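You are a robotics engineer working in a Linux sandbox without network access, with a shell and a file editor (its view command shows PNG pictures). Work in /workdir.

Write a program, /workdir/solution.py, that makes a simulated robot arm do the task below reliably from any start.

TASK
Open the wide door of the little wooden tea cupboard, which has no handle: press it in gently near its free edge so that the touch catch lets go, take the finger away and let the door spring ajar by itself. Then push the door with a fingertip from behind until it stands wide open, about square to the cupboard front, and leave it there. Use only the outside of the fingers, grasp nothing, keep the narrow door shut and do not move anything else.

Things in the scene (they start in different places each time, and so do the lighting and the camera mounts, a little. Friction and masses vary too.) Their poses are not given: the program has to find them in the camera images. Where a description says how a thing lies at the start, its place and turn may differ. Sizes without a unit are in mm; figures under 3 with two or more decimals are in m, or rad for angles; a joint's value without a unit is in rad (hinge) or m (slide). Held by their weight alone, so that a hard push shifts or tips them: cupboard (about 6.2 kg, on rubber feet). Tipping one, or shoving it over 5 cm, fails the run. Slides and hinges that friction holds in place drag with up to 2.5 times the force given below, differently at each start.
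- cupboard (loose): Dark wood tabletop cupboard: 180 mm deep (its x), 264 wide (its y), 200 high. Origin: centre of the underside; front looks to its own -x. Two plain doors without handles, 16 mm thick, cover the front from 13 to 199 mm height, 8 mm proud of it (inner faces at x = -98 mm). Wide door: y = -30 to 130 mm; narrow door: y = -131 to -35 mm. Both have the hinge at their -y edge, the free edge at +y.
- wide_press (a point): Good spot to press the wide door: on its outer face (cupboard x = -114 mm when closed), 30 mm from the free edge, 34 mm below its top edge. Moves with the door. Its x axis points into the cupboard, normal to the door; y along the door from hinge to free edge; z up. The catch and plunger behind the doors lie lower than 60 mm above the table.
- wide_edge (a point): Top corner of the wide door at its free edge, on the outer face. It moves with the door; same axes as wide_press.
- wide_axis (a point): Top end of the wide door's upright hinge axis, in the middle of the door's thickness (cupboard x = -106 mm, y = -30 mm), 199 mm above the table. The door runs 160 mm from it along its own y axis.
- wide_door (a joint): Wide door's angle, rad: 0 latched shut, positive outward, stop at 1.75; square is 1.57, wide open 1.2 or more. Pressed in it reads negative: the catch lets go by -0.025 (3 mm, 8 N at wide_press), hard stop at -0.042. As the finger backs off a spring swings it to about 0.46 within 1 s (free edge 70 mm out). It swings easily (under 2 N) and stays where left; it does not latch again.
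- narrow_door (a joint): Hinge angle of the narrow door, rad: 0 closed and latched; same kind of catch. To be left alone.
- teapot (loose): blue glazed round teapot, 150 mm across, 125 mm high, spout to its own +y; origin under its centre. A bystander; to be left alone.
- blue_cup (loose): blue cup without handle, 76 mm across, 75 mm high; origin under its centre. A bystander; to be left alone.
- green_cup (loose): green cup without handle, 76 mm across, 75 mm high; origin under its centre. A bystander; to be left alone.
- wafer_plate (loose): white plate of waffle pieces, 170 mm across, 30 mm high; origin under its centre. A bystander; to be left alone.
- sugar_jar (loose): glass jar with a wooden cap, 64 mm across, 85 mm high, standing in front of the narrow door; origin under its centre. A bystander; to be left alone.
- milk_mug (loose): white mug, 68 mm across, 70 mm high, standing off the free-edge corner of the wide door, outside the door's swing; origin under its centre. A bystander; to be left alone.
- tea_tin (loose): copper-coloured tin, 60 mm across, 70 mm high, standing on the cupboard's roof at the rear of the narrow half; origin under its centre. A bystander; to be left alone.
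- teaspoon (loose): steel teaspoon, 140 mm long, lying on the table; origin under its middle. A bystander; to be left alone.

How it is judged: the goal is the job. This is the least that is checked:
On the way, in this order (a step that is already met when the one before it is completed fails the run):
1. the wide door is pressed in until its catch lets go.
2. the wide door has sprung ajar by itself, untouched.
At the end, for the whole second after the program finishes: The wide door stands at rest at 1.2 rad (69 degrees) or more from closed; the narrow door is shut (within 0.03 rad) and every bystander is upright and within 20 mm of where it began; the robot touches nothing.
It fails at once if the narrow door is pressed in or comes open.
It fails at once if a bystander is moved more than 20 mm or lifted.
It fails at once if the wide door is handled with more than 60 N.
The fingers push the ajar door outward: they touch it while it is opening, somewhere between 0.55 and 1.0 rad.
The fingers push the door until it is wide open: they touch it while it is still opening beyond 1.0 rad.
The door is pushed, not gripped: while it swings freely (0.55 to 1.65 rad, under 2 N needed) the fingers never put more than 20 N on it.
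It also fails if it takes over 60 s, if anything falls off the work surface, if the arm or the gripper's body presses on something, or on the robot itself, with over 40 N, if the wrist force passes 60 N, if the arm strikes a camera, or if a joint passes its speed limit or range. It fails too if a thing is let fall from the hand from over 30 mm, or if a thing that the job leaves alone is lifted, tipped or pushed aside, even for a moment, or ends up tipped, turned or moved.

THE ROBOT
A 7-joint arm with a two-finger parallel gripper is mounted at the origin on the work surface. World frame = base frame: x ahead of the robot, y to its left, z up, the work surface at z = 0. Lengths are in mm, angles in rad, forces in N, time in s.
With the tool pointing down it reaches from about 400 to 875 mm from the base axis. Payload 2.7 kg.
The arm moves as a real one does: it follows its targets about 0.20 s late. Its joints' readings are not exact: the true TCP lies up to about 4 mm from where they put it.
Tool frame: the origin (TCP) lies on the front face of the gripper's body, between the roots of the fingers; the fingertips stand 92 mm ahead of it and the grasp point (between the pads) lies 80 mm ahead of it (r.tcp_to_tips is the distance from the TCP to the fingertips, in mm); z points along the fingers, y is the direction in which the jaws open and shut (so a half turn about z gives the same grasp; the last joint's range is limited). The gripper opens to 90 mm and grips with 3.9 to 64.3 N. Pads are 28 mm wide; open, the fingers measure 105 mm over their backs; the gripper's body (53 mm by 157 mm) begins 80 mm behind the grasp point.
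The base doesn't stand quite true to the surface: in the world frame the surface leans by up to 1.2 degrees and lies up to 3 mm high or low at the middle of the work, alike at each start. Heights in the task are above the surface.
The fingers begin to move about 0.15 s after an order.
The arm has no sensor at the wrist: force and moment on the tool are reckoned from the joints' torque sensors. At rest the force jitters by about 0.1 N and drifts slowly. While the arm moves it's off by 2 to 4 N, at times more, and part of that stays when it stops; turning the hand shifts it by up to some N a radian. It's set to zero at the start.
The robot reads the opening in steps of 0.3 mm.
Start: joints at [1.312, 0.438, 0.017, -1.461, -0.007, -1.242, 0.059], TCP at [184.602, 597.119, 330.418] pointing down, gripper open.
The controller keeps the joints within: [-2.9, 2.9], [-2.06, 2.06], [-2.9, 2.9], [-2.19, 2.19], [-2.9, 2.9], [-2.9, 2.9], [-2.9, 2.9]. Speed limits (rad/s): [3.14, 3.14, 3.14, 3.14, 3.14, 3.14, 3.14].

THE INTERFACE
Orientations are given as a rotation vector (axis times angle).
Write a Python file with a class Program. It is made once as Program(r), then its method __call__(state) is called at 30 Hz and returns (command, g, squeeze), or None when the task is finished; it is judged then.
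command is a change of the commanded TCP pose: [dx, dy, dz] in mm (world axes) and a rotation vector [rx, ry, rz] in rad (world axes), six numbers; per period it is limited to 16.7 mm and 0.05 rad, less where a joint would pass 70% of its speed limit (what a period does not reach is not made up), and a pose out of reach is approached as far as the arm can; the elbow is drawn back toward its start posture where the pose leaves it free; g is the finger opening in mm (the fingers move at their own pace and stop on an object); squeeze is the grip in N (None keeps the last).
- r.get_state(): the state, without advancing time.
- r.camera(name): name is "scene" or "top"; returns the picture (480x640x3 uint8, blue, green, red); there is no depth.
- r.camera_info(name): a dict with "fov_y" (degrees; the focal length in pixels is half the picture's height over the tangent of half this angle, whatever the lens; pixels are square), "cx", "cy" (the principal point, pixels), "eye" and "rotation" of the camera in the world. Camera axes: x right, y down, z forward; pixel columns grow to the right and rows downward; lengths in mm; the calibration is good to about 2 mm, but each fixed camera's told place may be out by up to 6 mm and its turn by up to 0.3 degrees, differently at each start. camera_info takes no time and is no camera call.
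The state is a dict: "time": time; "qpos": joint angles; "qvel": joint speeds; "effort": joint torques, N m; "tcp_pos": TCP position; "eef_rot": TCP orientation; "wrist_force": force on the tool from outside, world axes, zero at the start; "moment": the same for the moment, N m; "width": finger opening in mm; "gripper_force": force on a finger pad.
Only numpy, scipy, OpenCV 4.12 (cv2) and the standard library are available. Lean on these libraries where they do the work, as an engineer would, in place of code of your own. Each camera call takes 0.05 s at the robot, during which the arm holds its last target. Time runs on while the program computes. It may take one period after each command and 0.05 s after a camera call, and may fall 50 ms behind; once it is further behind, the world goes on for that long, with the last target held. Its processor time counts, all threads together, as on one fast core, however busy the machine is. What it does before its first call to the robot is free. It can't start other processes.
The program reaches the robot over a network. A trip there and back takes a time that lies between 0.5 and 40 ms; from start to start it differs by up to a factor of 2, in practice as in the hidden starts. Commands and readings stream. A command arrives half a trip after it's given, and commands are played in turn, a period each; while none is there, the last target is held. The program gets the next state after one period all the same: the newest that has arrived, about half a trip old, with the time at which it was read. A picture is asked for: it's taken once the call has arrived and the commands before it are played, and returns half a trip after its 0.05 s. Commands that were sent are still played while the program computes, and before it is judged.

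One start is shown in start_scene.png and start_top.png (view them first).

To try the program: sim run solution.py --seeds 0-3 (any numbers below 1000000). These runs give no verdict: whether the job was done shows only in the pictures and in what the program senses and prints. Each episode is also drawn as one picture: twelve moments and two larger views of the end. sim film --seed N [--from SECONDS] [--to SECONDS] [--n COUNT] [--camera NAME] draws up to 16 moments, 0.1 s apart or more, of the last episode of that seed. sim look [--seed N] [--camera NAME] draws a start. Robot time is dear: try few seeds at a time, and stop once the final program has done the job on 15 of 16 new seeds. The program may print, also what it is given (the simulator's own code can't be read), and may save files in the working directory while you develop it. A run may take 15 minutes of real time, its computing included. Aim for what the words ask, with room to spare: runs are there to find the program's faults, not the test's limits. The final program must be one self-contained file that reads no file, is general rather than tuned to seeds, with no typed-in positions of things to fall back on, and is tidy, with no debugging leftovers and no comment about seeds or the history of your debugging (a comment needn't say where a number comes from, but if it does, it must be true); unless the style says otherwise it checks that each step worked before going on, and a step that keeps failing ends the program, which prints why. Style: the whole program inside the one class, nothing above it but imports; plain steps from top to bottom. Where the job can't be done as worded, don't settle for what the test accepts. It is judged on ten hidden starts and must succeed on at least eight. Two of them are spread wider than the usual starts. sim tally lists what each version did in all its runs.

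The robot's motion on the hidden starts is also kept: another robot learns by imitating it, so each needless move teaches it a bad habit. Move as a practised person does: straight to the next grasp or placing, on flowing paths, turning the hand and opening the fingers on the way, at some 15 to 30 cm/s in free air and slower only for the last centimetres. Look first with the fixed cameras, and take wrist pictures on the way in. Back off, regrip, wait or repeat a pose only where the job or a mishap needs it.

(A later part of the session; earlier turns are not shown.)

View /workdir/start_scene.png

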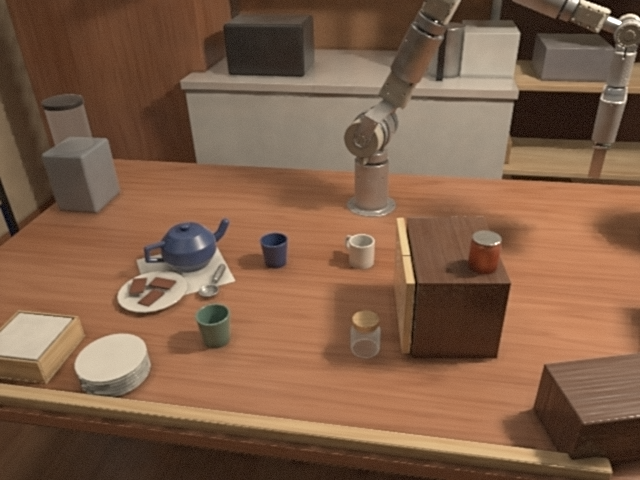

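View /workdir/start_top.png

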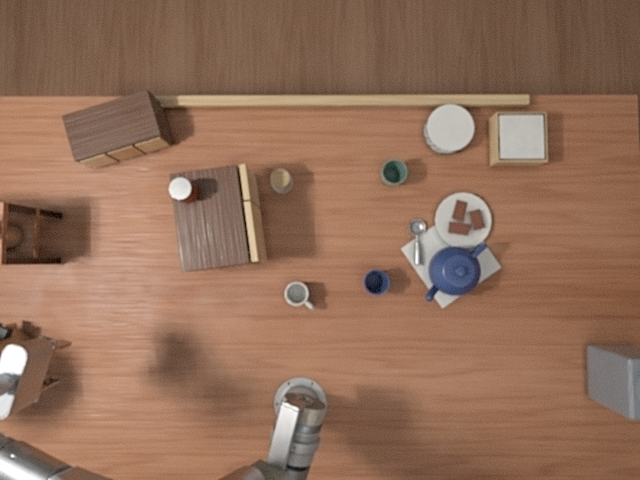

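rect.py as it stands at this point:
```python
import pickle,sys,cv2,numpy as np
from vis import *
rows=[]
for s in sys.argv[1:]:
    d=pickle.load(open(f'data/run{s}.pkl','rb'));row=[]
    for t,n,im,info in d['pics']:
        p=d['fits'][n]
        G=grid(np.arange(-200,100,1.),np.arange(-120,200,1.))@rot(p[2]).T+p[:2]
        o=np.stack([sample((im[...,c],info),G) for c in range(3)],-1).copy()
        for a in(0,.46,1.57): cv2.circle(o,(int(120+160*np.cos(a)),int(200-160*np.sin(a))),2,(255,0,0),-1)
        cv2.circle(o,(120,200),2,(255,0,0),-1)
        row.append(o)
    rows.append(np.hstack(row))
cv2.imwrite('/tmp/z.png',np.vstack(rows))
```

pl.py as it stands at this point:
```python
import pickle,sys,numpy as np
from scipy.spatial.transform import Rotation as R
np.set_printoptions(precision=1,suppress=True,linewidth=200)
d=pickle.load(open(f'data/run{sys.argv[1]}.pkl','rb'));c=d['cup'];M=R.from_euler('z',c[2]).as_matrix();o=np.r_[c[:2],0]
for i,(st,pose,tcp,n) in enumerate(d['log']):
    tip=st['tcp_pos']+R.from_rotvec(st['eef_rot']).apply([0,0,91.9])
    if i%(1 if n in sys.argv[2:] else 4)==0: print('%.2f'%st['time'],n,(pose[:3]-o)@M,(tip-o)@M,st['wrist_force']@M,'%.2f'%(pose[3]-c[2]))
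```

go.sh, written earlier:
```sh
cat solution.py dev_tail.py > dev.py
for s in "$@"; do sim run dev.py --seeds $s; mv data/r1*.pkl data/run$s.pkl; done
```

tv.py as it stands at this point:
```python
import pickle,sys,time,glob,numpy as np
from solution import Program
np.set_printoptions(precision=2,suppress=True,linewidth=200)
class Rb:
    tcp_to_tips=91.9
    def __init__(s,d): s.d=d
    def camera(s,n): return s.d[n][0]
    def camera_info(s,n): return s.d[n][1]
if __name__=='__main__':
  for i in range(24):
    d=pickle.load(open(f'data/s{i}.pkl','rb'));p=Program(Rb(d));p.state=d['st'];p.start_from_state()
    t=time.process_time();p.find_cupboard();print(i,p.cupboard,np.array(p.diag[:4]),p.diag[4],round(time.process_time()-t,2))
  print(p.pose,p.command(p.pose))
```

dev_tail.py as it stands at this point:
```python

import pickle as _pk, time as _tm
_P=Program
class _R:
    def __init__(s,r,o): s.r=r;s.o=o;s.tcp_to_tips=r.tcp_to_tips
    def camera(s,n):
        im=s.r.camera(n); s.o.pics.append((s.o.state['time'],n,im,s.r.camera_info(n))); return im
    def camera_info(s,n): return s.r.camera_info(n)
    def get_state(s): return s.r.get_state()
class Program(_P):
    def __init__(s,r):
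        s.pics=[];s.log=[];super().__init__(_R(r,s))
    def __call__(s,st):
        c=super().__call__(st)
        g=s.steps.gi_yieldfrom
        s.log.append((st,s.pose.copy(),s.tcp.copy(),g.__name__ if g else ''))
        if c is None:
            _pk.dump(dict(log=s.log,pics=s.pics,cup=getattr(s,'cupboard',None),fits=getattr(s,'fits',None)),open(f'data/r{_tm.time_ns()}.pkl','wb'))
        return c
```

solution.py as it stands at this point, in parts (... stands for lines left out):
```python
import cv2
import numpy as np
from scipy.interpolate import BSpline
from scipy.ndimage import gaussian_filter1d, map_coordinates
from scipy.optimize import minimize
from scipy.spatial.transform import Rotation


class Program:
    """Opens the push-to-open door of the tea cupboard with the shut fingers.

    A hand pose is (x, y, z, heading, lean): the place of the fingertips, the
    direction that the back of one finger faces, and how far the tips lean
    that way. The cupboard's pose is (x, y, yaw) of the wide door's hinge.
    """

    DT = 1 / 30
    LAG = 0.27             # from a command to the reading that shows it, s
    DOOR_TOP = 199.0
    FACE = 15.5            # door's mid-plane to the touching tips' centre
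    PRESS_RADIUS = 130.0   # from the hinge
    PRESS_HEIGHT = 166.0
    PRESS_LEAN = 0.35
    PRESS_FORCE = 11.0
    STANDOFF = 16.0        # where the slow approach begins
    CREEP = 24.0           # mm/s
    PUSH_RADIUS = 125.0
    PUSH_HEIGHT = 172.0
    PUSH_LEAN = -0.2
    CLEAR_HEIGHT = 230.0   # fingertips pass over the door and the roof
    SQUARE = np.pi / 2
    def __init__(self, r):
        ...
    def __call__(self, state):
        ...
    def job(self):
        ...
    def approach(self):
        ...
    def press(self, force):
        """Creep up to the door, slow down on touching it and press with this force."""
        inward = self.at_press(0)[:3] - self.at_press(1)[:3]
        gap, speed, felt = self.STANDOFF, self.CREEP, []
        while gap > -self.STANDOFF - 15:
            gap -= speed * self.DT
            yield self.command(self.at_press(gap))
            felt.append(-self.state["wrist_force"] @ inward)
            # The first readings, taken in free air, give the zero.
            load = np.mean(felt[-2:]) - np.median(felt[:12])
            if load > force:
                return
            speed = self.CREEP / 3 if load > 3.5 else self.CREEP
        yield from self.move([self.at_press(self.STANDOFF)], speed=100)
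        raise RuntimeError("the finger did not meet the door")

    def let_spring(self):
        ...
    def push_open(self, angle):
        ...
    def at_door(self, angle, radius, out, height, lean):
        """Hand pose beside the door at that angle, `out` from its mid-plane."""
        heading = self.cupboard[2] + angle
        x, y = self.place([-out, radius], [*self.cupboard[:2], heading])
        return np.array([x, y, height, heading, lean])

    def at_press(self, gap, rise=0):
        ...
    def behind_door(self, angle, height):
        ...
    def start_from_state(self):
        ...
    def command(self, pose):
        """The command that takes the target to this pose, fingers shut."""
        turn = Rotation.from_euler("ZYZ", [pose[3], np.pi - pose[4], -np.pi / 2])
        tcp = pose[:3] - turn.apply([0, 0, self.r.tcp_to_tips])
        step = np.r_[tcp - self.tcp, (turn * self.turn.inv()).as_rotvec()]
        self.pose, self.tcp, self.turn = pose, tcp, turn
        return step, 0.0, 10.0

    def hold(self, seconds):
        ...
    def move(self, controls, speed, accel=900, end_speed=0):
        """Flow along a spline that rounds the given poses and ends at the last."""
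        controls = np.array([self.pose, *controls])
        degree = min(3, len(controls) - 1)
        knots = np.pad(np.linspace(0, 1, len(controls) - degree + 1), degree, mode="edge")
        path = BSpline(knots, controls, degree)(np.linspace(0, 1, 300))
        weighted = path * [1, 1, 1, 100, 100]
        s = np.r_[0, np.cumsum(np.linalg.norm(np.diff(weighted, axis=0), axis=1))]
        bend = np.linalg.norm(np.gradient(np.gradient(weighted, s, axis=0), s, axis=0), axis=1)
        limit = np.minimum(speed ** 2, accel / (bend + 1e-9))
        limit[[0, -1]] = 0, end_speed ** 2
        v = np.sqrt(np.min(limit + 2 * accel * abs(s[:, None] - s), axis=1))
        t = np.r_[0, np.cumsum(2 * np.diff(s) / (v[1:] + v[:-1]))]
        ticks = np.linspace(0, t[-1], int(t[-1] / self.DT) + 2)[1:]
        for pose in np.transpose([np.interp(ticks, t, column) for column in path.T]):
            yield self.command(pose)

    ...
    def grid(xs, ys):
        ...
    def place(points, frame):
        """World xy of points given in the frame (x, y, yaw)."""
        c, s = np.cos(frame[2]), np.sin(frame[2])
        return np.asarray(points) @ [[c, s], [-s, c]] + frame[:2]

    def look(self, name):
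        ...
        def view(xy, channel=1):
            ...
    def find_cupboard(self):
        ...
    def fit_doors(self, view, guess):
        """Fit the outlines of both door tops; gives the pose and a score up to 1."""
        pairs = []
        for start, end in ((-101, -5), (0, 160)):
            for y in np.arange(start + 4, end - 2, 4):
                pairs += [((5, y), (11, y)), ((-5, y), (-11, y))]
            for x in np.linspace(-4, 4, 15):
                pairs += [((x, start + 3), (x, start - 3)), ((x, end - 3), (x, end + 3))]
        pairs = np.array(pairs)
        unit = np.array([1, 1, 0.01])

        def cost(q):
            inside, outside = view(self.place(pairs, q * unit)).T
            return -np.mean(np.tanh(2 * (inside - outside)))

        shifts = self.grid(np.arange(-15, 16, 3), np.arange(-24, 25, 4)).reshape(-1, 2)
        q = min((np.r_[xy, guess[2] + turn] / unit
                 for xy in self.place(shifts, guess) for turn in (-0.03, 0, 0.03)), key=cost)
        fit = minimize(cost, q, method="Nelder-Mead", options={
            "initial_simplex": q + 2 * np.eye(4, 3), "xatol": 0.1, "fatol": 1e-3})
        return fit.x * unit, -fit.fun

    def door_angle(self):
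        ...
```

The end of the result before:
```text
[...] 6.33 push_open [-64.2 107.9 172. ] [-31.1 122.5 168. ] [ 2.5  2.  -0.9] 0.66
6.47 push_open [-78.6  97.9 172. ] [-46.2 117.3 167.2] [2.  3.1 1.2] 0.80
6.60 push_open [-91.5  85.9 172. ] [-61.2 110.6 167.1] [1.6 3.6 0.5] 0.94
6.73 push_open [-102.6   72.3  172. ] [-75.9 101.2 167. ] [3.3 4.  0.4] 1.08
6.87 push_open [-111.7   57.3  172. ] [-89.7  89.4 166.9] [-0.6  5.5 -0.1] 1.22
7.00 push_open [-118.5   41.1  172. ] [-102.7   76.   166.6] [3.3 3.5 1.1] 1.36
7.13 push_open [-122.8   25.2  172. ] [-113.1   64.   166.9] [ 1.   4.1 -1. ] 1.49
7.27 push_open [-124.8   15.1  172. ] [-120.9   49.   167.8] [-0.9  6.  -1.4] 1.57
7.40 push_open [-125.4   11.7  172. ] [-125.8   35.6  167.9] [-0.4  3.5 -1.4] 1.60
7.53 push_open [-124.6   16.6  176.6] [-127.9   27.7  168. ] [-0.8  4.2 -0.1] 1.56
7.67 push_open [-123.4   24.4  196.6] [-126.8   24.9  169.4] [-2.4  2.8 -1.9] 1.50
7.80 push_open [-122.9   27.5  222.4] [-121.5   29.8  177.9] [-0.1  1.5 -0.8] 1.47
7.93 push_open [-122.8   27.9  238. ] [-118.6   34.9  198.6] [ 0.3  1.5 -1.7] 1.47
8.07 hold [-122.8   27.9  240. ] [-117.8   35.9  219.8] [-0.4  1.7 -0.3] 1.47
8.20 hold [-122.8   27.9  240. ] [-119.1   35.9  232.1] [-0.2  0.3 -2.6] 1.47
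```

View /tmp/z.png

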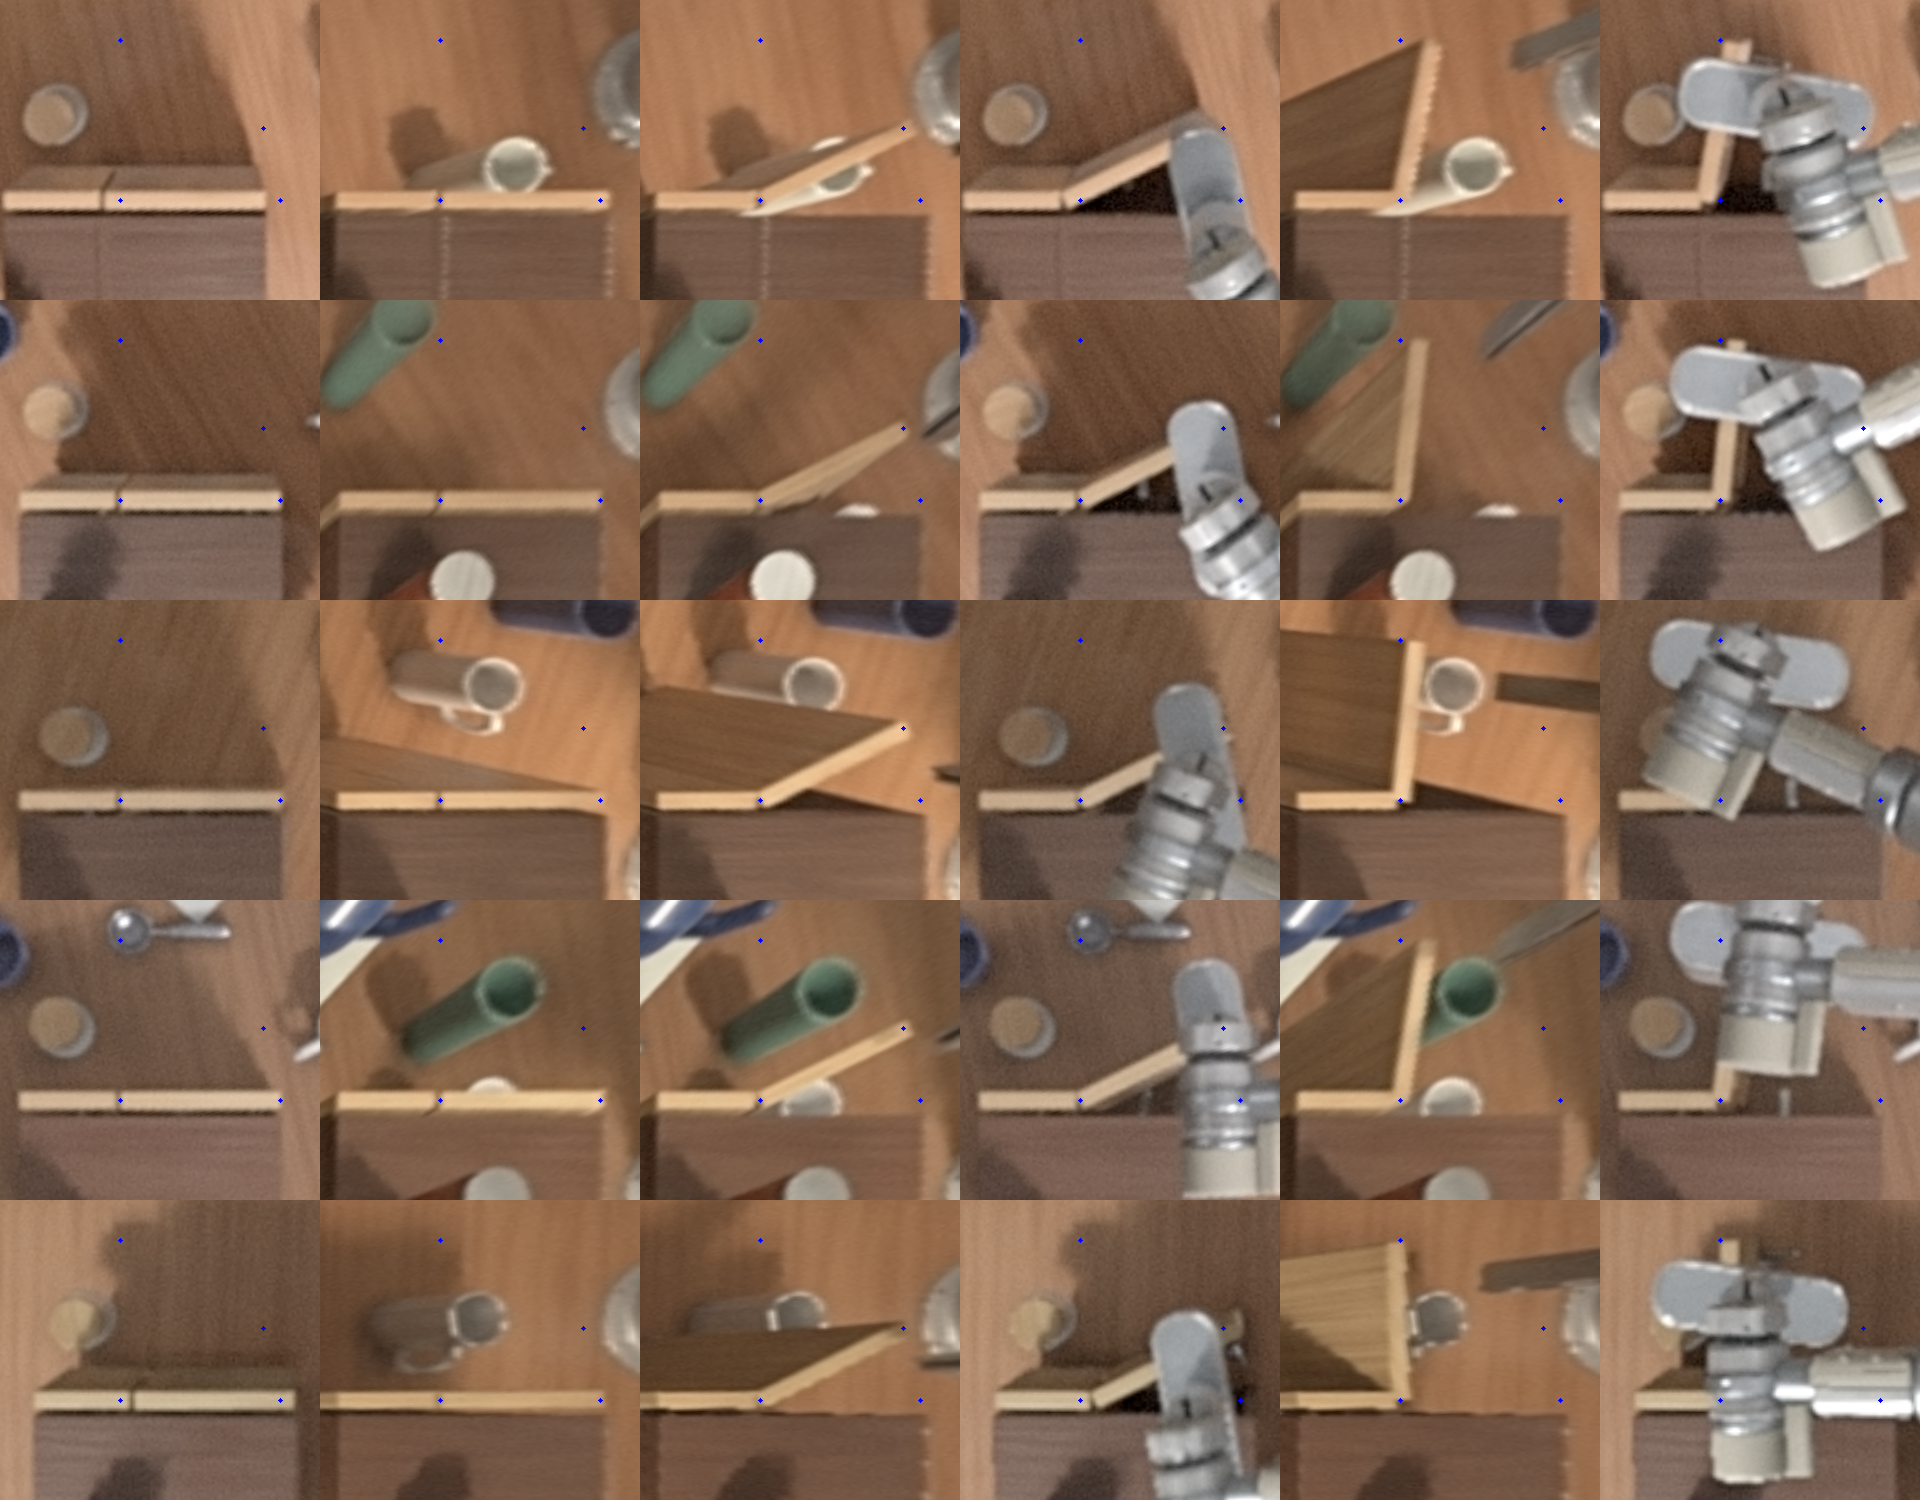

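```bash
cd /workdir; cat > solution.py <<'E'
import cv2
import numpy as np
from scipy.interpolate import BSpline
from scipy.ndimage import map_coordinates
from scipy.optimize import minimize
from scipy.spatial.transform import Rotation


class Program:
    """Opens the push-to-open door of the tea cupboard with the shut fingers.

    A hand pose is (x, y, z, heading, lean): the place of the fingertips, the
    direction that the back of one finger faces, and how far the tips lean
    that way. The cupboard's frame is (x, y, yaw), set at the wide door's hinge.
    """

    DT = 1 / 30
    TRIES = 3
    DOOR_TOP = 199.0
    TOUCH = 15.5           # from the door's mid-plane to the centre of touching tips
    CLEAR_HEIGHT = 230.0   # the tips pass over the door and the roof

    PRESS_RADIUS = 130.0   # from the hinge
    PRESS_HEIGHT = 166.0
    PRESS_LEAN = 0.35
    PRESS_FORCE = 11.0     # the catch needs 8 N
    TOUCH_FORCE = 3.5
    DOOR_TRAVEL = 5.5      # from latched to the inner stop
    STANDOFF = 16.0        # where the slow approach begins
    CREEP = 24.0           # mm/s

    PUSH_RADIUS = 125.0
    PUSH_HEIGHT = 174.0
    PUSH_LEAN = -0.2
    PUSH_END = 1.65        # the hand trails its target, which leaves the door square
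    PUSH_FORCE_LIMIT = 16.0
    ENTRY = 0.15           # the tips go down this many rad behind the door

    SPRUNG = 0.46          # door angles: where the spring leaves it,
    AJAR = 0.3             # the least that lets the tips in behind it,
    WIDE_OPEN = 1.35       # and the least that counts as done

    def __init__(self, r):
        self.r = r
        self.steps = self.job()

    def __call__(self, state):
        self.state = state
        try:
            return next(self.steps, None)
        except RuntimeError as why:
            print("Stopped:", why)
            return None

    # ------------------------------------------------------------ the job

    def job(self):
        self.take_start_pose()

        for _ in range(self.TRIES):
            if self.find_cupboard():
                break
        else:
            raise RuntimeError("the cupboard's doors were not found in the pictures")

        for attempt in range(self.TRIES):
            yield from self.approach()
            yield from self.press(self.PRESS_FORCE + 4 * attempt)
            yield from self.let_spring()
            angle = self.door_angle()
            if angle > self.AJAR:
                break
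        else:
            raise RuntimeError("the door did not spring ajar")

        for _ in range(self.TRIES):
            yield from self.push_open(angle)
            angle = self.door_angle()
            if angle > self.WIDE_OPEN:
                break
            yield from self.move([self.behind_door(angle - self.ENTRY, self.CLEAR_HEIGHT)], speed=200)
        else:
            raise RuntimeError(f"the door stays at {angle:.2f} rad")

        print(f"The door stands open at {angle:.2f} rad.")

    def approach(self):
        """Pass over the cupboard's corner and curve down in front of the door."""
        over = self.at_press(15, rise=75)
        midway = (self.pose + over) / 2
        if np.linalg.norm(self.pose[:2] - over[:2]) > 300:
            midway[:2] *= max(1, 500 / np.linalg.norm(midway[:2]))   # stay wide of the base
        path = [midway, over, self.at_press(50, rise=55), self.at_press(45), self.at_press(self.STANDOFF)]
        yield from self.move(path, speed=300, end_speed=self.CREEP)

    def press(self, force):
        """Creep up to the door, slow down on touching it and press with this force."""
        inward = self.at_press(0)[:3] - self.at_press(1)[:3]
        gap, load, felt = self.STANDOFF, 0, []
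        while load < force:
            if gap < -2 * self.STANDOFF:
                yield from self.move([self.at_press(self.STANDOFF)], speed=100)
                raise RuntimeError("the fingers did not meet the door")
            gap -= self.DT * (self.CREEP if load < self.TOUCH_FORCE else self.CREEP / 3)
            yield self.command(self.at_press(gap))
            felt.append(-self.state["wrist_force"] @ inward)
            load = np.mean(felt[-2:]) - np.median(felt[:12])   # the first readings are the zero

        # The door is at its inner stop, which places it better than the cameras do.
        error = (self.tips() - self.at_press(-self.DOOR_TRAVEL)[:3]) @ inward
        self.cupboard[:2] += error * inward[:2]

    def let_spring(self):
        """Back out of the door's way, rise, and come over the gap that it opens."""
        path = [self.at_press(60, rise=5), self.at_press(85, rise=45), self.at_press(60, rise=70),
                self.behind_door(self.SPRUNG - self.ENTRY, self.CLEAR_HEIGHT)]
        yield from self.move(path, speed=300, accel=1500)

    def push_open(self, angle):
        """Dip in behind the door, sweep it round its hinge, and lift out."""
        arc = np.linspace(angle - self.ENTRY, self.PUSH_END, 10)
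        path = [self.behind_door(arc[0], self.PUSH_HEIGHT + 15)]
        path += [self.behind_door(a, self.PUSH_HEIGHT) for a in arc]
        unloaded = self.state["wrist_force"]
        for command in self.move(path, speed=170, accel=500):
            yield command
            if np.linalg.norm(self.state["wrist_force"] - unloaded) > self.PUSH_FORCE_LIMIT:
                break
        away = self.pose[3] - self.cupboard[2] - 0.12
        yield from self.move([self.behind_door(away, self.pose[2] + 10),
                              self.behind_door(away, self.CLEAR_HEIGHT + 10)], speed=200)

    # --------------------------------------------------------- hand poses

    def at_door(self, angle, radius, out, height, lean):
        """Hand pose beside the door at that angle, `out` from its mid-plane."""
        heading = self.cupboard[2] + angle
        x, y = self.place([-out, radius], [*self.cupboard[:2], heading])
        return np.array([x, y, height, heading, lean])

    def at_press(self, gap, rise=0):
        return self.at_door(0, self.PRESS_RADIUS, self.TOUCH + gap,
                            self.PRESS_HEIGHT + rise, self.PRESS_LEAN)

    def behind_door(self, angle, height):
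        return self.at_door(angle, self.PUSH_RADIUS, -self.TOUCH, height, self.PUSH_LEAN)

    # ------------------------------------------------------------- motion

    def tips(self):
        """The measured place of the fingertips."""
        turn = Rotation.from_rotvec(self.state["eef_rot"])
        return self.state["tcp_pos"] + turn.apply([0, 0, self.r.tcp_to_tips])

    def take_start_pose(self):
        self.tcp = np.array(self.state["tcp_pos"])
        self.turn = Rotation.from_rotvec(self.state["eef_rot"])
        jaw = self.turn.apply([0, 1, 0])
        self.pose = np.r_[self.tips(), np.arctan2(jaw[1], jaw[0]) + np.pi, 0]

    def command(self, pose):
        """The command that takes the target to this pose, fingers shut."""
        turn = Rotation.from_euler("ZYZ", [pose[3], np.pi - pose[4], -np.pi / 2])
        tcp = pose[:3] - turn.apply([0, 0, self.r.tcp_to_tips])
        step = np.r_[tcp - self.tcp, (turn * self.turn.inv()).as_rotvec()]
        self.pose, self.tcp, self.turn = pose, tcp, turn
        return step, 0.0, 10.0

    def move(self, controls, speed, accel=900, end_speed=0):
        """Flow along a spline that rounds the given poses and ends at the last."""
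        controls = np.array([self.pose, *controls])
        degree = min(3, len(controls) - 1)
        knots = np.pad(np.linspace(0, 1, len(controls) - degree + 1), degree, mode="edge")
        path = BSpline(knots, controls, degree)(np.linspace(0, 1, 300))

        # Time it so that it speeds up, takes its bends and brakes within `accel`.
        in_mm = path * [1, 1, 1, 110, 110]
        s = np.r_[0, np.cumsum(np.linalg.norm(np.diff(in_mm, axis=0), axis=1) + 1e-6)]
        bend = np.linalg.norm(np.gradient(np.gradient(in_mm, s, axis=0), s, axis=0), axis=1)
        limit = np.minimum(speed ** 2, accel / (bend + 1e-9))
        limit[[0, -1]] = 0, end_speed ** 2
        v = np.sqrt(np.min(limit + 2 * accel * abs(s[:, None] - s), axis=1))
        t = np.r_[0, np.cumsum(2 * np.diff(s) / (v[1:] + v[:-1]))]

        ticks = np.linspace(0, t[-1], int(t[-1] / self.DT) + 2)[1:]
        for pose in np.transpose([np.interp(ticks, t, column) for column in path.T]):
            yield self.command(pose)

    # ------------------------------------------------------------- vision

    @staticmethod
    def grid(xs, ys):
        return np.stack(np.meshgrid(xs, ys, indexing="ij"), axis=-1).astype(float)

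    @staticmethod
    def place(points, frame):
        """World xy of points given in the frame (x, y, yaw)."""
        c, s = np.cos(frame[2]), np.sin(frame[2])
        return np.asarray(points) @ [[c, s], [-s, c]] + frame[:2]

    def look(self, name):
        """Take a picture; returns a function from world xy at door-top height to log colour."""
        picture = np.log(cv2.GaussianBlur(self.r.camera(name).astype(np.float32), (0, 0), 0.7) + 10)
        info = self.r.camera_info(name)
        axes = Rotation.from_rotvec(info["rotation"]).as_matrix()
        focal = len(picture) / 2 / np.tan(np.radians(info["fov_y"]) / 2)

        def view(xy, channel=1):
            ray = (np.insert(xy, 2, self.DOOR_TOP, axis=-1) - info["eye"]) @ axes
            u = info["cx"] + focal * ray[..., 0] / ray[..., 2]
            v = info["cy"] + focal * ray[..., 1] / ray[..., 2]
            return map_coordinates(picture[..., channel], [v, u], order=1, mode="nearest")
        return view

    def find_cupboard(self):
        """Set the cupboard's frame from the light strip of its door tops; True if found."""
        top, scene = self.look("top"), self.look("scene")
        x, y, yaw = self.find_strip(top, scene)

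        # Two things tell front from back: where the doors meet, and the greyer roof.
        roof = self.grid(np.arange(30, 170, 5), np.arange(-120, 121, 5))
        choices = []
        for middle in ([x, y, yaw], [x, y, yaw + np.pi]):
            fit, score = self.fit_doors(top, np.r_[self.place([0, -30], middle), middle[2]], 48)
            xy = self.place(roof, middle)
            choices.append((score + np.median(top(xy, 0) - top(xy, 2)), score, fit))
        _, top_score, top_fit = max(choices, key=lambda choice: choice[0])
        scene_fit, scene_score = self.fit_doors(scene, top_fit, 21)
        self.seen_at = {"top": top_fit, "scene": scene_fit}

        # The slanting scene camera is trusted only across the doors.
        normal = self.place([1, 0], [0, 0, top_fit[2]])
        hinge = top_fit[:2] + normal * (normal @ (scene_fit - top_fit)[:2]) / 2
        turn = (top_fit[2] - self.pose[3] + np.pi) % (2 * np.pi) - np.pi
        self.cupboard = np.r_[hinge, self.pose[3] + turn]
        return top_score > 0.4 and scene_score > 0.2

    def find_strip(self, top, scene):
        """Rough (x, y, yaw) of a light strip that both cameras see at door-top height."""
        table = self.grid(np.arange(150, 950, 5), np.arange(-500, 500, 5))
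        top_map, scene_map = top(table), scene(table)
        patch = self.grid(np.arange(-150, 151, 5), np.arange(-150, 151, 5))
        found = []
        for yaw in np.radians(np.arange(0, 180, 4)):
            across, along = abs(self.place(patch, [0, 0, -yaw])).transpose(2, 0, 1)
            strip = (across < 8) & (along < 130)
            around = (across < 25) & (along < 148) & ~strip
            kernel = strip / strip.sum() - around / around.sum()
            score = np.minimum(cv2.filter2D(top_map, -1, kernel),
                               cv2.dilate(cv2.filter2D(scene_map, -1, kernel), np.ones((7, 7))))
            found.append((score.max(), *table.reshape(-1, 2)[score.argmax()], yaw))
        return max(found)[1:]

    def fit_doors(self, view, guess, slide):
        """Fit the outlines of both door tops; returns the frame and a score up to 1."""
        pairs = []   # points just inside and just outside an edge
        for start, end in ((-101, -5), (0, 160)):
            for y in np.arange(start + 4, end - 2, 8):
                pairs += [((5, y), (11, y)), ((-5, y), (-11, y))]
            for x in np.linspace(-4, 4, 7):
                pairs += [((x, start + 3), (x, start - 3)), ((x, end - 3), (x, end + 3))]
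        pairs = np.array(pairs, dtype=float)

        def score(xy):
            light = view(xy)
            return np.tanh(2 * (light[..., 0] - light[..., 1])).mean(axis=-1)

        shifts = self.grid(np.arange(-15, 16, 3), np.arange(-slide, slide + 1, 3)).reshape(-1, 2)
        hinges = self.place(shifts, guess)
        starts = []
        for yaw in guess[2] + np.array([-0.03, 0, 0.03]):
            scores = score(self.place(pairs, [0, 0, yaw]) + hinges[:, None, None])
            starts.append((scores.max(), *hinges[scores.argmax()], yaw))
        unit = np.array([1, 1, 0.01])
        start = max(starts)[1:] / unit
        fit = minimize(lambda q: -score(self.place(pairs, q * unit)), start, method="Nelder-Mead",
                       options={"initial_simplex": start + 2 * np.eye(4, 3), "xatol": 0.1})
        return fit.x * unit, -fit.fun

    def door_angle(self):
        """The angle at which a strip coloured like the narrow door's top leaves the hinge."""
        angles = np.arange(-0.04, 1.8, 0.02)
        band = self.grid([-13, -4, 4, 13], np.arange(25, 156, 5))
        narrow = self.grid([-2, 0, 2], np.arange(-90, -15, 5))
        score = 0
        for name, frame in self.seen_at.items():
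            view = self.look(name)
            xy = np.array([self.place(band, frame + [0, 0, a]) for a in angles])
            blue, green, red = (view(xy, c) - np.median(view(self.place(narrow, frame), c))
                                for c in range(3))
            alike = np.exp(-(green / 0.3) ** 2 - ((red - green) / 0.08) ** 2 - ((blue - green) / 0.12) ** 2)
            score = score + alike.mean(axis=-1) @ [-0.5, 1, 1, -0.5]
        self.diag = score, top_score if 0 else 0
        return angles[score.argmax()]
E
sed -i 's/        self.diag = score, top_score if 0 else 0/        self.diag = score/' solution.py
sed -i "s/getattr(s,'fits',None)/getattr(s,'seen_at',None)/" dev_tail.py
cat > tv.py <<'E'
import pickle,sys,time,glob,numpy as np
from solution import Program
np.set_printoptions(precision=2,suppress=True,linewidth=200)
class Rb:
    tcp_to_tips=91.9
    def __init__(s,d): s.d=d
    def camera(s,n): return s.d[n][0]
    def camera_info(s,n): return s.d[n][1]
class P(Program):
    def fit_doors(s,*a):
        r=super().fit_doors(*a);s.sc.append(r[1]);return r
A=np.arange(-0.04, 1.8, 0.02)
def ang(p):
    a=p.door_angle();return '%.2f(%.2f/%.2f)'%(a,p.diag.max(),p.diag[abs(A-a)>.3].max())
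st=pickle.load(open('data/s0.pkl','rb'))['st']
if len(sys.argv)<2:
  for i in range(24):
    d=pickle.load(open(f'data/s{i}.pkl','rb'));p=P(Rb(d));p.sc=[];p.state=d['st'];p.take_start_pose()
    t=time.process_time();ok=p.find_cupboard();print(i,ok,p.cupboard,np.array(p.sc),p.seen_at['scene']-p.seen_at['top'],round(time.process_time()-t,2),ang(p))
for f in sorted(glob.glob('data/run*.pkl')):
    q=pickle.load(open(f,'rb'))['pics'];D=[{n:(im,inf) for _,n,im,inf in q[i:i+2]} for i in range(0,len(q),2)]
    p=P(Rb(D[0]));p.sc=[];p.state=st;p.take_start_pose();p.find_cupboard();o=[]
    for d in D: p.r.d=d;o.append(ang(p))
    print(f,np.array(p.sc),*o)
E
python3 tv.py
```

```text
0 True [591.15  96.04   1.34] [0.72 0.65 0.5 ] [-18.26  -0.5    0.01] 0.19 0.00(3.65/0.08)
1 True [633.17  50.19   1.4 ] [0.68 0.62 0.52] [16.86 -8.34  0.  ] 0.18 0.00(3.62/0.03)
2 True [617.6  -52.92   1.36] [0.74 0.67 0.56] [-1.22  5.75  0.01] 0.18 0.00(3.53/0.01)
3 True [591.85  13.83   1.52] [0.71 0.64 0.53] [4.53 4.45 0.01] 0.18 0.00(3.60/0.07)
4 True [599.48 -25.96   1.16] [0.7  0.63 0.42] [-3.74 -0.4   0.02] 0.18 0.00(3.62/0.12)
5 True [614.48 -46.73   1.28] [0.72 0.66 0.49] [ 0.02 -3.68  0.01] 0.18 0.00(3.65/0.02)
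6 True [612.57  45.96   1.94] [0.68 0.62 0.66] [ 7.46  1.4  -0.01] 0.18 0.00(3.63/0.29)
7 True [614.14 113.1    1.45] [0.75 0.7  0.62] [-1.13  6.03  0.  ] 0.18 0.00(3.84/0.07)
8 True [629.17  60.33   1.67] [0.74 0.68 0.67] [12.48  3.85  0.  ] 0.18 0.02(3.87/0.07)
9 True [629.45 -14.45   1.76] [0.71 0.65 0.6 ] [-5.56  1.24 -0.  ] 0.18 0.00(3.86/0.08)
10 True [625.9  -21.19   1.55] [0.74 0.66 0.55] [5.37 7.05 0.01] 0.18 0.00(3.74/0.02)
11 True [578.75  22.2    1.62] [0.7  0.63 0.6 ] [ 5.32 -3.99  0.  ] 0.18 0.00(3.63/0.04)
12 True [605.69  14.68   1.05] [0.71 0.63 0.55] [11.61 -0.59  0.  ] 0.18 0.00(3.82/0.02)
13 True [590.64 119.58   1.73] [0.7  0.64 0.65] [-0.96 -1.44 -0.01] 0.17 0.00(3.62/0.05)
14 True [649.62  45.99   1.85] [0.73 0.67 0.67] [ 6.79 -2.3  -0.01] 0.18 0.00(3.85/0.07)
15 True [583.66 -25.68   1.48] [0.69 0.63 0.56] [ 5.69  0.24 -0.01] 0.18 0.00(3.82/0.04)
16 True [601.26  23.39   1.49] [0.75 0.67 0.58] [15.38 12.08  0.  ] 0.18 0.00(3.66/0.03)
17 True [ 578.11 -110.85    1.34] [0.72 0.66 0.54] [12.29 -6.05  0.01] 0.18 0.00(3.69/0.01)
18 True [593.99 130.67   1.61] [0.75 0.67 0.57] [13.    3.93 -0.01] 0.19 0.00(3.80/0.09)
19 True [603.76 -26.36   1.28] [0.72 0.65 0.51] [-9.17 -4.24  0.  ] 0.18 0.00(3.78/0.08)
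20 True [592.75  16.02   1.34] [0.74 0.65 0.59] [3.91 3.69 0.  ] 0.17 0.00(3.79/0.04)
21 True [605.15 126.52   1.45] [0.71 0.65 0.54] [-7.31 -6.17  0.  ] 0.18 0.00(3.69/0.13)
22 True [582.02  -2.96   1.71] [0.7  0.63 0.45] [-4.2   6.75 -0.  ] 0.18 0.00(3.21/0.09)
23 True [586.64 -56.47   1.28] [0.74 0.67 0.46] [-2.12  9.57  0.01] 0.18 0.00(3.65/0.05)
data/run0.pkl [0.72 0.65 0.5 ] 0.00(3.65/0.08) 0.46(2.97/0.10) 1.36(2.52/0.21)
data/run12.pkl [0.71 0.63 0.55] 0.00(3.82/0.02) 0.44(2.58/0.18) 1.46(2.57/0.10)
data/run17.pkl [0.72 0.66 0.54] 0.00(3.69/0.01) 0.46(3.01/0.01) 1.40(1.81/0.18)
data/run18.pkl [0.75 0.67 0.57] 0.00(3.80/0.09) 0.46(2.30/0.01) 1.60(1.77/0.17)
data/run6.pkl [0.68 0.62 0.66] 0.00(3.63/0.29) 0.46(2.73/0.05) 1.46(1.71/0.28)
```

```bash
cd /workdir; python3 - <<'E'
s=open('solution.py').read()
s=s.replace('''        self.diag = score
''','''        if score.max() < 0.6:
            raise RuntimeError("the wide door cannot be seen")
''').replace("gap < -2 * self.STANDOFF","gap < -2.5 * self.STANDOFF")
open('solution.py','w').write(s)
E
rm data/run*; bash go.sh 0 14 22 17; python3 rect.py 0 14 22 17; python3 pl.py 22 let_spring; sim film --seed 22 --from 4.2 --to 5.3 --n 12 --camera scene
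```

View /tmp/z.png

```text
seed 0: ran (9.6 s, 0.19 s of it while the program computed)
  peaks (forces smoothed over 0.04 s; joint_speed as a share of its limit): {'wrist_N': 18.26, 'joint_speed': 0.44}
  printed:
    The door stands open at 1.54 rad.
seed 0 drawn, picture: /workdir/pics/film_33_0.png
1 run
seed 14: ran (10.44 s, 0.2 s of it while the program computed)
  peaks (forces smoothed over 0.04 s; joint_speed as a share of its limit): {'wrist_N': 11.85, 'joint_speed': 0.4}
  printed:
    The door stands open at 1.56 rad.
seed 14 drawn, picture: /workdir/pics/film_34_14.png
1 run
seed 22: ran (10.52 s, 0.2 s of it while the program computed)
  peaks (forces smoothed over 0.04 s; joint_speed as a share of its limit): {'wrist_N': 12.98, 'joint_speed': 0.44}
  printed:
    The door stands open at 1.52 rad.
seed 22 drawn, picture: /workdir/pics/film_35_22.png
1 run
seed 17: ran (10.53 s, 0.18 s of it while the program computed)
  peaks (forces smoothed over 0.04 s; joint_speed as a share of its limit): {'wrist_N': 12.11, 'joint_speed': 0.44}
  printed:
    The door stands open at 1.48 rad.
seed 17 drawn, picture: /workdir/pics/film_36_17.png
1 run
0.00 approach [651.2 308.7 237.6] [653.1 309.7 237.6] [0. 0. 0.] 1.13
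0.44 approach [642.  303.9 237.7] [653.1 309.7 237.6] [ 0.1  0.1 -0.1] 1.11
0.57 approach [617.9 291.6 237.8] [650.  309.3 236.8] [1.6 1.6 1.4] 1.06
0.71 approach [583.2 274.6 238. ] [634.5 301.3 237. ] [ 3.3  1.7 -0.5] 1.00
0.84 approach [547.6 258.1 238.2] [605.7 285.5 238.2] [ 1.6  0.  -0.8] 0.93
0.97 approach [511.7 242.3 238.4] [571.9 268.7 238.9] [1.  2.1 0.5] 0.87
1.11 approach [475.4 227.4 238.6] [536.6 252.3 239.3] [1.1 1.5 1.8] 0.80
1.24 approach [438.8 213.3 238.7] [500.6 236.8 239.6] [2.4 2.3 1.2] 0.74
1.38 approach [401.8 200.2 238.9] [464.1 222.2 239.7] [2.7 0.2 1.1] 0.67
1.51 approach [364.5 188.1 239. ] [427.4 208.5 239.9] [1.8 0.8 0.6] 0.61
1.64 approach [326.8 177.2 239.1] [390.4 195.7 240. ] [2.9 0.5 0.3] 0.55
1.77 approach [288.8 167.3 239.1] [353.4 183.1 240.1] [1.8 2.1 1.2] 0.48
1.91 approach [250.5 158.7 239.1] [315.9 171.4 240.1] [3.4 0.4 0.2] 0.42
2.04 approach [211.8 151.5 239.1] [277.6 162.  240.1] [1.6 1.6 0.9] 0.36
2.17 approach [173.  145.6 238.9] [239.  153.8 240.1] [ 3.9  1.3 -0. ] 0.30
2.31 approach [133.9 141.  238.6] [200.1 147.2 241.5] [3.2 1.2 0.5] 0.24
2.44 approach [ 94.6 137.8 238. ] [160.9 144.3 241.3] [2.5 1.6 1.9] 0.19
2.58 approach [ 55.3 135.4 237. ] [122.  141.8 239.9] [1.8 0.9 1.8] 0.13
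2.71 approach [ 15.9 133.2 235.2] [ 83.  138.7 239.4] [2.7 0.5 0.2] 0.08
2.84 approach [-22.4 131.2 231.3] [ 43.9 136.2 238.2] [2.2 0.4 0.6] 0.03
2.98 approach [-47.2 130.1 222.8] [  5.1 134.  235.8] [3.2 0.2 1.7] 0.00
3.11 approach [-55.8 130.  205.6] [-29.8 133.2 230.3] [ 2.4 -0.9  2.1] -0.00
3.24 approach [-53.2 130.  180.3] [-51.  135.1 220.2] [2.  1.9 2.6] -0.00
3.38 approach [-38.8 130.  167.6] [-57.7 130.8 201.4] [1.2 0.  1.9] -0.00
3.51 approach [-27.8 130.  166. ] [-50.7 131.2 182.2] [2.1 0.1 1.2] 0.00
3.64 press [-24.6 130.  166. ] [-39.1 131.6 171. ] [-0.5  0.5  1.6] 0.00
3.77 press [-21.4 130.  166. ] [-29.3 130.4 166.2] [ 0.2 -0.1  0.9] 0.00
3.91 press [-18.2 130.  166. ] [-22.5 129.1 166.1] [-0.3 -0.6 -0.6] 0.00
4.04 press [-15. 130. 166.] [-18.2 128.9 166.6] [1.  0.5 1.5] 0.00
4.17 press [-11.8 130.  166. ] [-16.  129.1 166.8] [-2.5  0.4  2.5] 0.00
4.31 press [-10.2 130.  166. ] [-14.9 129.2 166.9] [-4.  -1.7  0.7] 0.00
4.44 press [ -9.2 130.  166. ] [-13.7 129.3 166.9] [-6.9 -1.   0.2] 0.00
4.58 press [ -8.1 130.  166. ] [-12.7 129.3 166.9] [-7.8  0.2 -0.9] 0.00
4.71 press [ -7. 130. 166.] [-11.8 129.4 166.9] [-7.5 -0.1 -0.1] 0.00
4.84 press [ -6. 130. 166.] [-11.  129.4 166.9] [-7.5  0.5 -0.7] 0.00
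4.97 press [ -4.9 130.  166. ] [-10.2 129.4 166.9] [-8.3 -0.4  0.4] 0.00
5.11 press [ -3.8 130.  166. ] [-10.1 129.4 166.9] [-10.   -0.2  -0.2] 0.00
5.24 let_spring [ -4.1 130.  166.1] [-10.  129.4 166.9] [-11.5  -0.3   0. ] 0.00
5.28 let_spring [ -6.2 130.  166.2] [-10.  129.4 166.9] [-12.3  -0.1  -0. ] 0.00
5.31 let_spring [-10.2 130.  166.6] [-10.  129.4 166.9] [-12.6  -0.1   0.3] 0.00
5.34 let_spring [-15.7 130.  167.1] [ -9.9 129.4 167. ] [-12.2  -0.4   0. ] 0.00
5.38 let_spring [-22.8 130.  167.9] [-10.  129.4 167. ] [-11.1  -0.6  -0.8] -0.00
5.41 let_spring [-31.4 130.  169.1] [-10.1 129.3 167. ] [-7.8 -0.1 -0.3] -0.00
5.44 let_spring [-41.  130.  170.9] [-10.5 129.3 166.9] [-1.7  0.   0.3] 0.00
5.47 let_spring [-50.5 130.  173.2] [-11.2 129.7 167. ] [-0.1 -2.1  0.8] -0.00
5.51 let_spring [-59.8 130.  176.2] [-12.7 130.7 167.6] [ 2.3 -1.4 -0.9] 0.00
5.54 let_spring [-68.7 130.  180.1] [-15.5 131.5 168.7] [ 3.2  0.6 -0.5] 0.00
5.58 let_spring [-76.3 130.  184.9] [-20.4 131.7 170.1] [ 3.5  0.7 -0.7] -0.00
5.61 let_spring [-81.7 130.  190. ] [-26.8 131.5 171.7] [3.2 0.6 1.6] 0.00
5.64 let_spring [-85.3 130.  195.5] [-34.  131.1 173.5] [ 2.7  0.1 -0.6] 0.00
5.67 let_spring [-87.4 130.  201.4] [-41.6 130.7 175.8] [2.3 0.6 0.2] 0.00
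5.71 let_spring [-88.  130.  208.1] [-49.3 130.3 178.6] [ 2.1  0.8 -1.2] 0.00
5.74 let_spring [-87.1 130.  214. ] [-56.6 130.  181.9] [ 2.4 -0.3 -0.8] 0.00
5.78 let_spring [-85.2 129.9 218.5] [-63.2 129.9 185.8] [ 1.5  0.4 -0.3] 0.00
5.81 let_spring [-82.3 129.7 222.3] [-68.9 129.9 190.1] [ 0.4  0.6 -0.9] 0.01
5.84 let_spring [-78.1 129.4 225.5] [-73.6 130.  194.3] [ 3.2 -0.4  1.2] 0.03
5.88 let_spring [-72.6 129.  228. ] [-77.2 130.3 198.2] [ 0.1  0.6 -0.7] 0.05
5.91 let_spring [-66.2 128.4 229.8] [-79.9 130.7 202.2] [ 1.3 -1.2 -0.7] 0.08
5.94 let_spring [-59.6 127.8 230.9] [-81.6 131.2 206.4] [ 2.1  0.2 -1.1] 0.11
5.97 let_spring [-53.2 127.1 231.4] [-82.7 131.6 210.4] [-1.5  1.1 -0.7] 0.14
6.01 let_spring [-46.9 126.5 231.5] [-81.9 132.2 214.6] [ 0.3  2.1 -2.7] 0.18
6.04 let_spring [-40.8 125.8 231.4] [-79.9 131.8 219. ] [-0.4  1.4  0.3] 0.21
6.08 let_spring [-35.4 125.2 231.1] [-76.5 130.5 222.6] [-0.9  1.8  1.6] 0.24
6.11 let_spring [-31.  124.7 230.8] [-71.5 129.5 225.4] [-0.5  1.1  1.1] 0.27
6.14 let_spring [-27.7 124.3 230.5] [-65.4 128.9 227.4] [-1.5  1.   1.2] 0.28
6.17 let_spring [-25.3 124.  230.2] [-58.6 128.6 228.6] [ 0.4 -1.2  0.4] 0.30
6.21 let_spring [-24.1 123.9 230.1] [-51.8 128.4 229.4] [-1.1  0.1  2.7] 0.31
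6.24 let_spring [-23.4 123.8 230. ] [-45.2 128.4 229.8] [-0.1 -0.  -0.5] 0.31
6.41 push_open [-23.3 123.8 228. ] [-22.4 127.8 230.3] [ 0.9 -0.   2. ] 0.31
6.54 push_open [-22.8 123.9 220. ] [-18.4 126.1 230. ] [-0.6  1.4  0.4] 0.31
6.67 push_open [-21.9 124.  202.3] [-17.2 124.7 226.5] [-0.1  1.6  2.1] 0.30
6.81 push_open [-21.8 124.  185. ] [-14.8 123.7 215.8] [-0.9 -1.   1.2] 0.30
6.94 push_open [-24.9 123.2 176.8] [-12.2 123.9 197.5] [1.7 1.2 1.7] 0.32
7.08 push_open [-34.7 120.6 174.1] [-13.9 124.4 183.7] [1.2 2.4 1. ] 0.40
7.21 push_open [-50.  115.1 174. ] [-19.  122.8 177. ] [1.7 1.8 0.3] 0.53
7.34 push_open [-65.1 107.3 174. ] [-31.7 121.3 174. ] [ 2.9 -0.1  0.6] 0.67
7.47 push_open [-79.   97.5 174. ] [-48.1 120.5 171.3] [2.4 1.1 0.3] 0.80
7.61 push_open [-91.5  85.9 174. ] [-63.7 113.6 171.2] [3.9 2.4 1.4] 0.94
7.74 push_open [-102.3   72.7  174. ] [-77.9 104.7 171.1] [3.4 2.9 0.8] 1.08
7.88 push_open [-111.2   58.2  174. ] [-91.   93.2 170.9] [1.  4.7 1.9] 1.21
8.01 push_open [-117.9   42.6  174. ] [-102.5   79.1  170.8] [-0.9  3.7  1.6] 1.35
8.14 push_open [-122.6   26.2  174. ] [-111.9   64.9  170.8] [ 0.5  4.5 -0.8] 1.48
8.28 push_open [-124.9   13.   174. ] [-119.2   49.4  170.7] [-0.6  4.1  0. ] 1.59
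8.41 push_open [-125.7    6.7  174. ] [-124.1   34.3  170.6] [-2.   4.5 -0.9] 1.64
8.54 push_open [-125.7    6.8  174.9] [-126.7   23.4  170.5] [-2.7  3.1  0.8] 1.64
8.68 push_open [-124.9   14.1  186.2] [-126.8   18.7  171. ] [-0.5  2.4 -1.1] 1.58
8.81 push_open [-124.4   19.2  210.6] [-123.7   18.9  173.8] [ 0.  -0.7 -0.9] 1.54
8.94 push_open [-124.3   20.5  232.5] [-122.5   23.5  191. ] [ 0.5 -0.7 -1.7] 1.53
9.07 push_open [-124.3   20.6  240. ] [-123.4   25.6  215.8] [-0.2  0.4 -1.2] 1.53
picture: /workdir/pics/part_1_22.png
```

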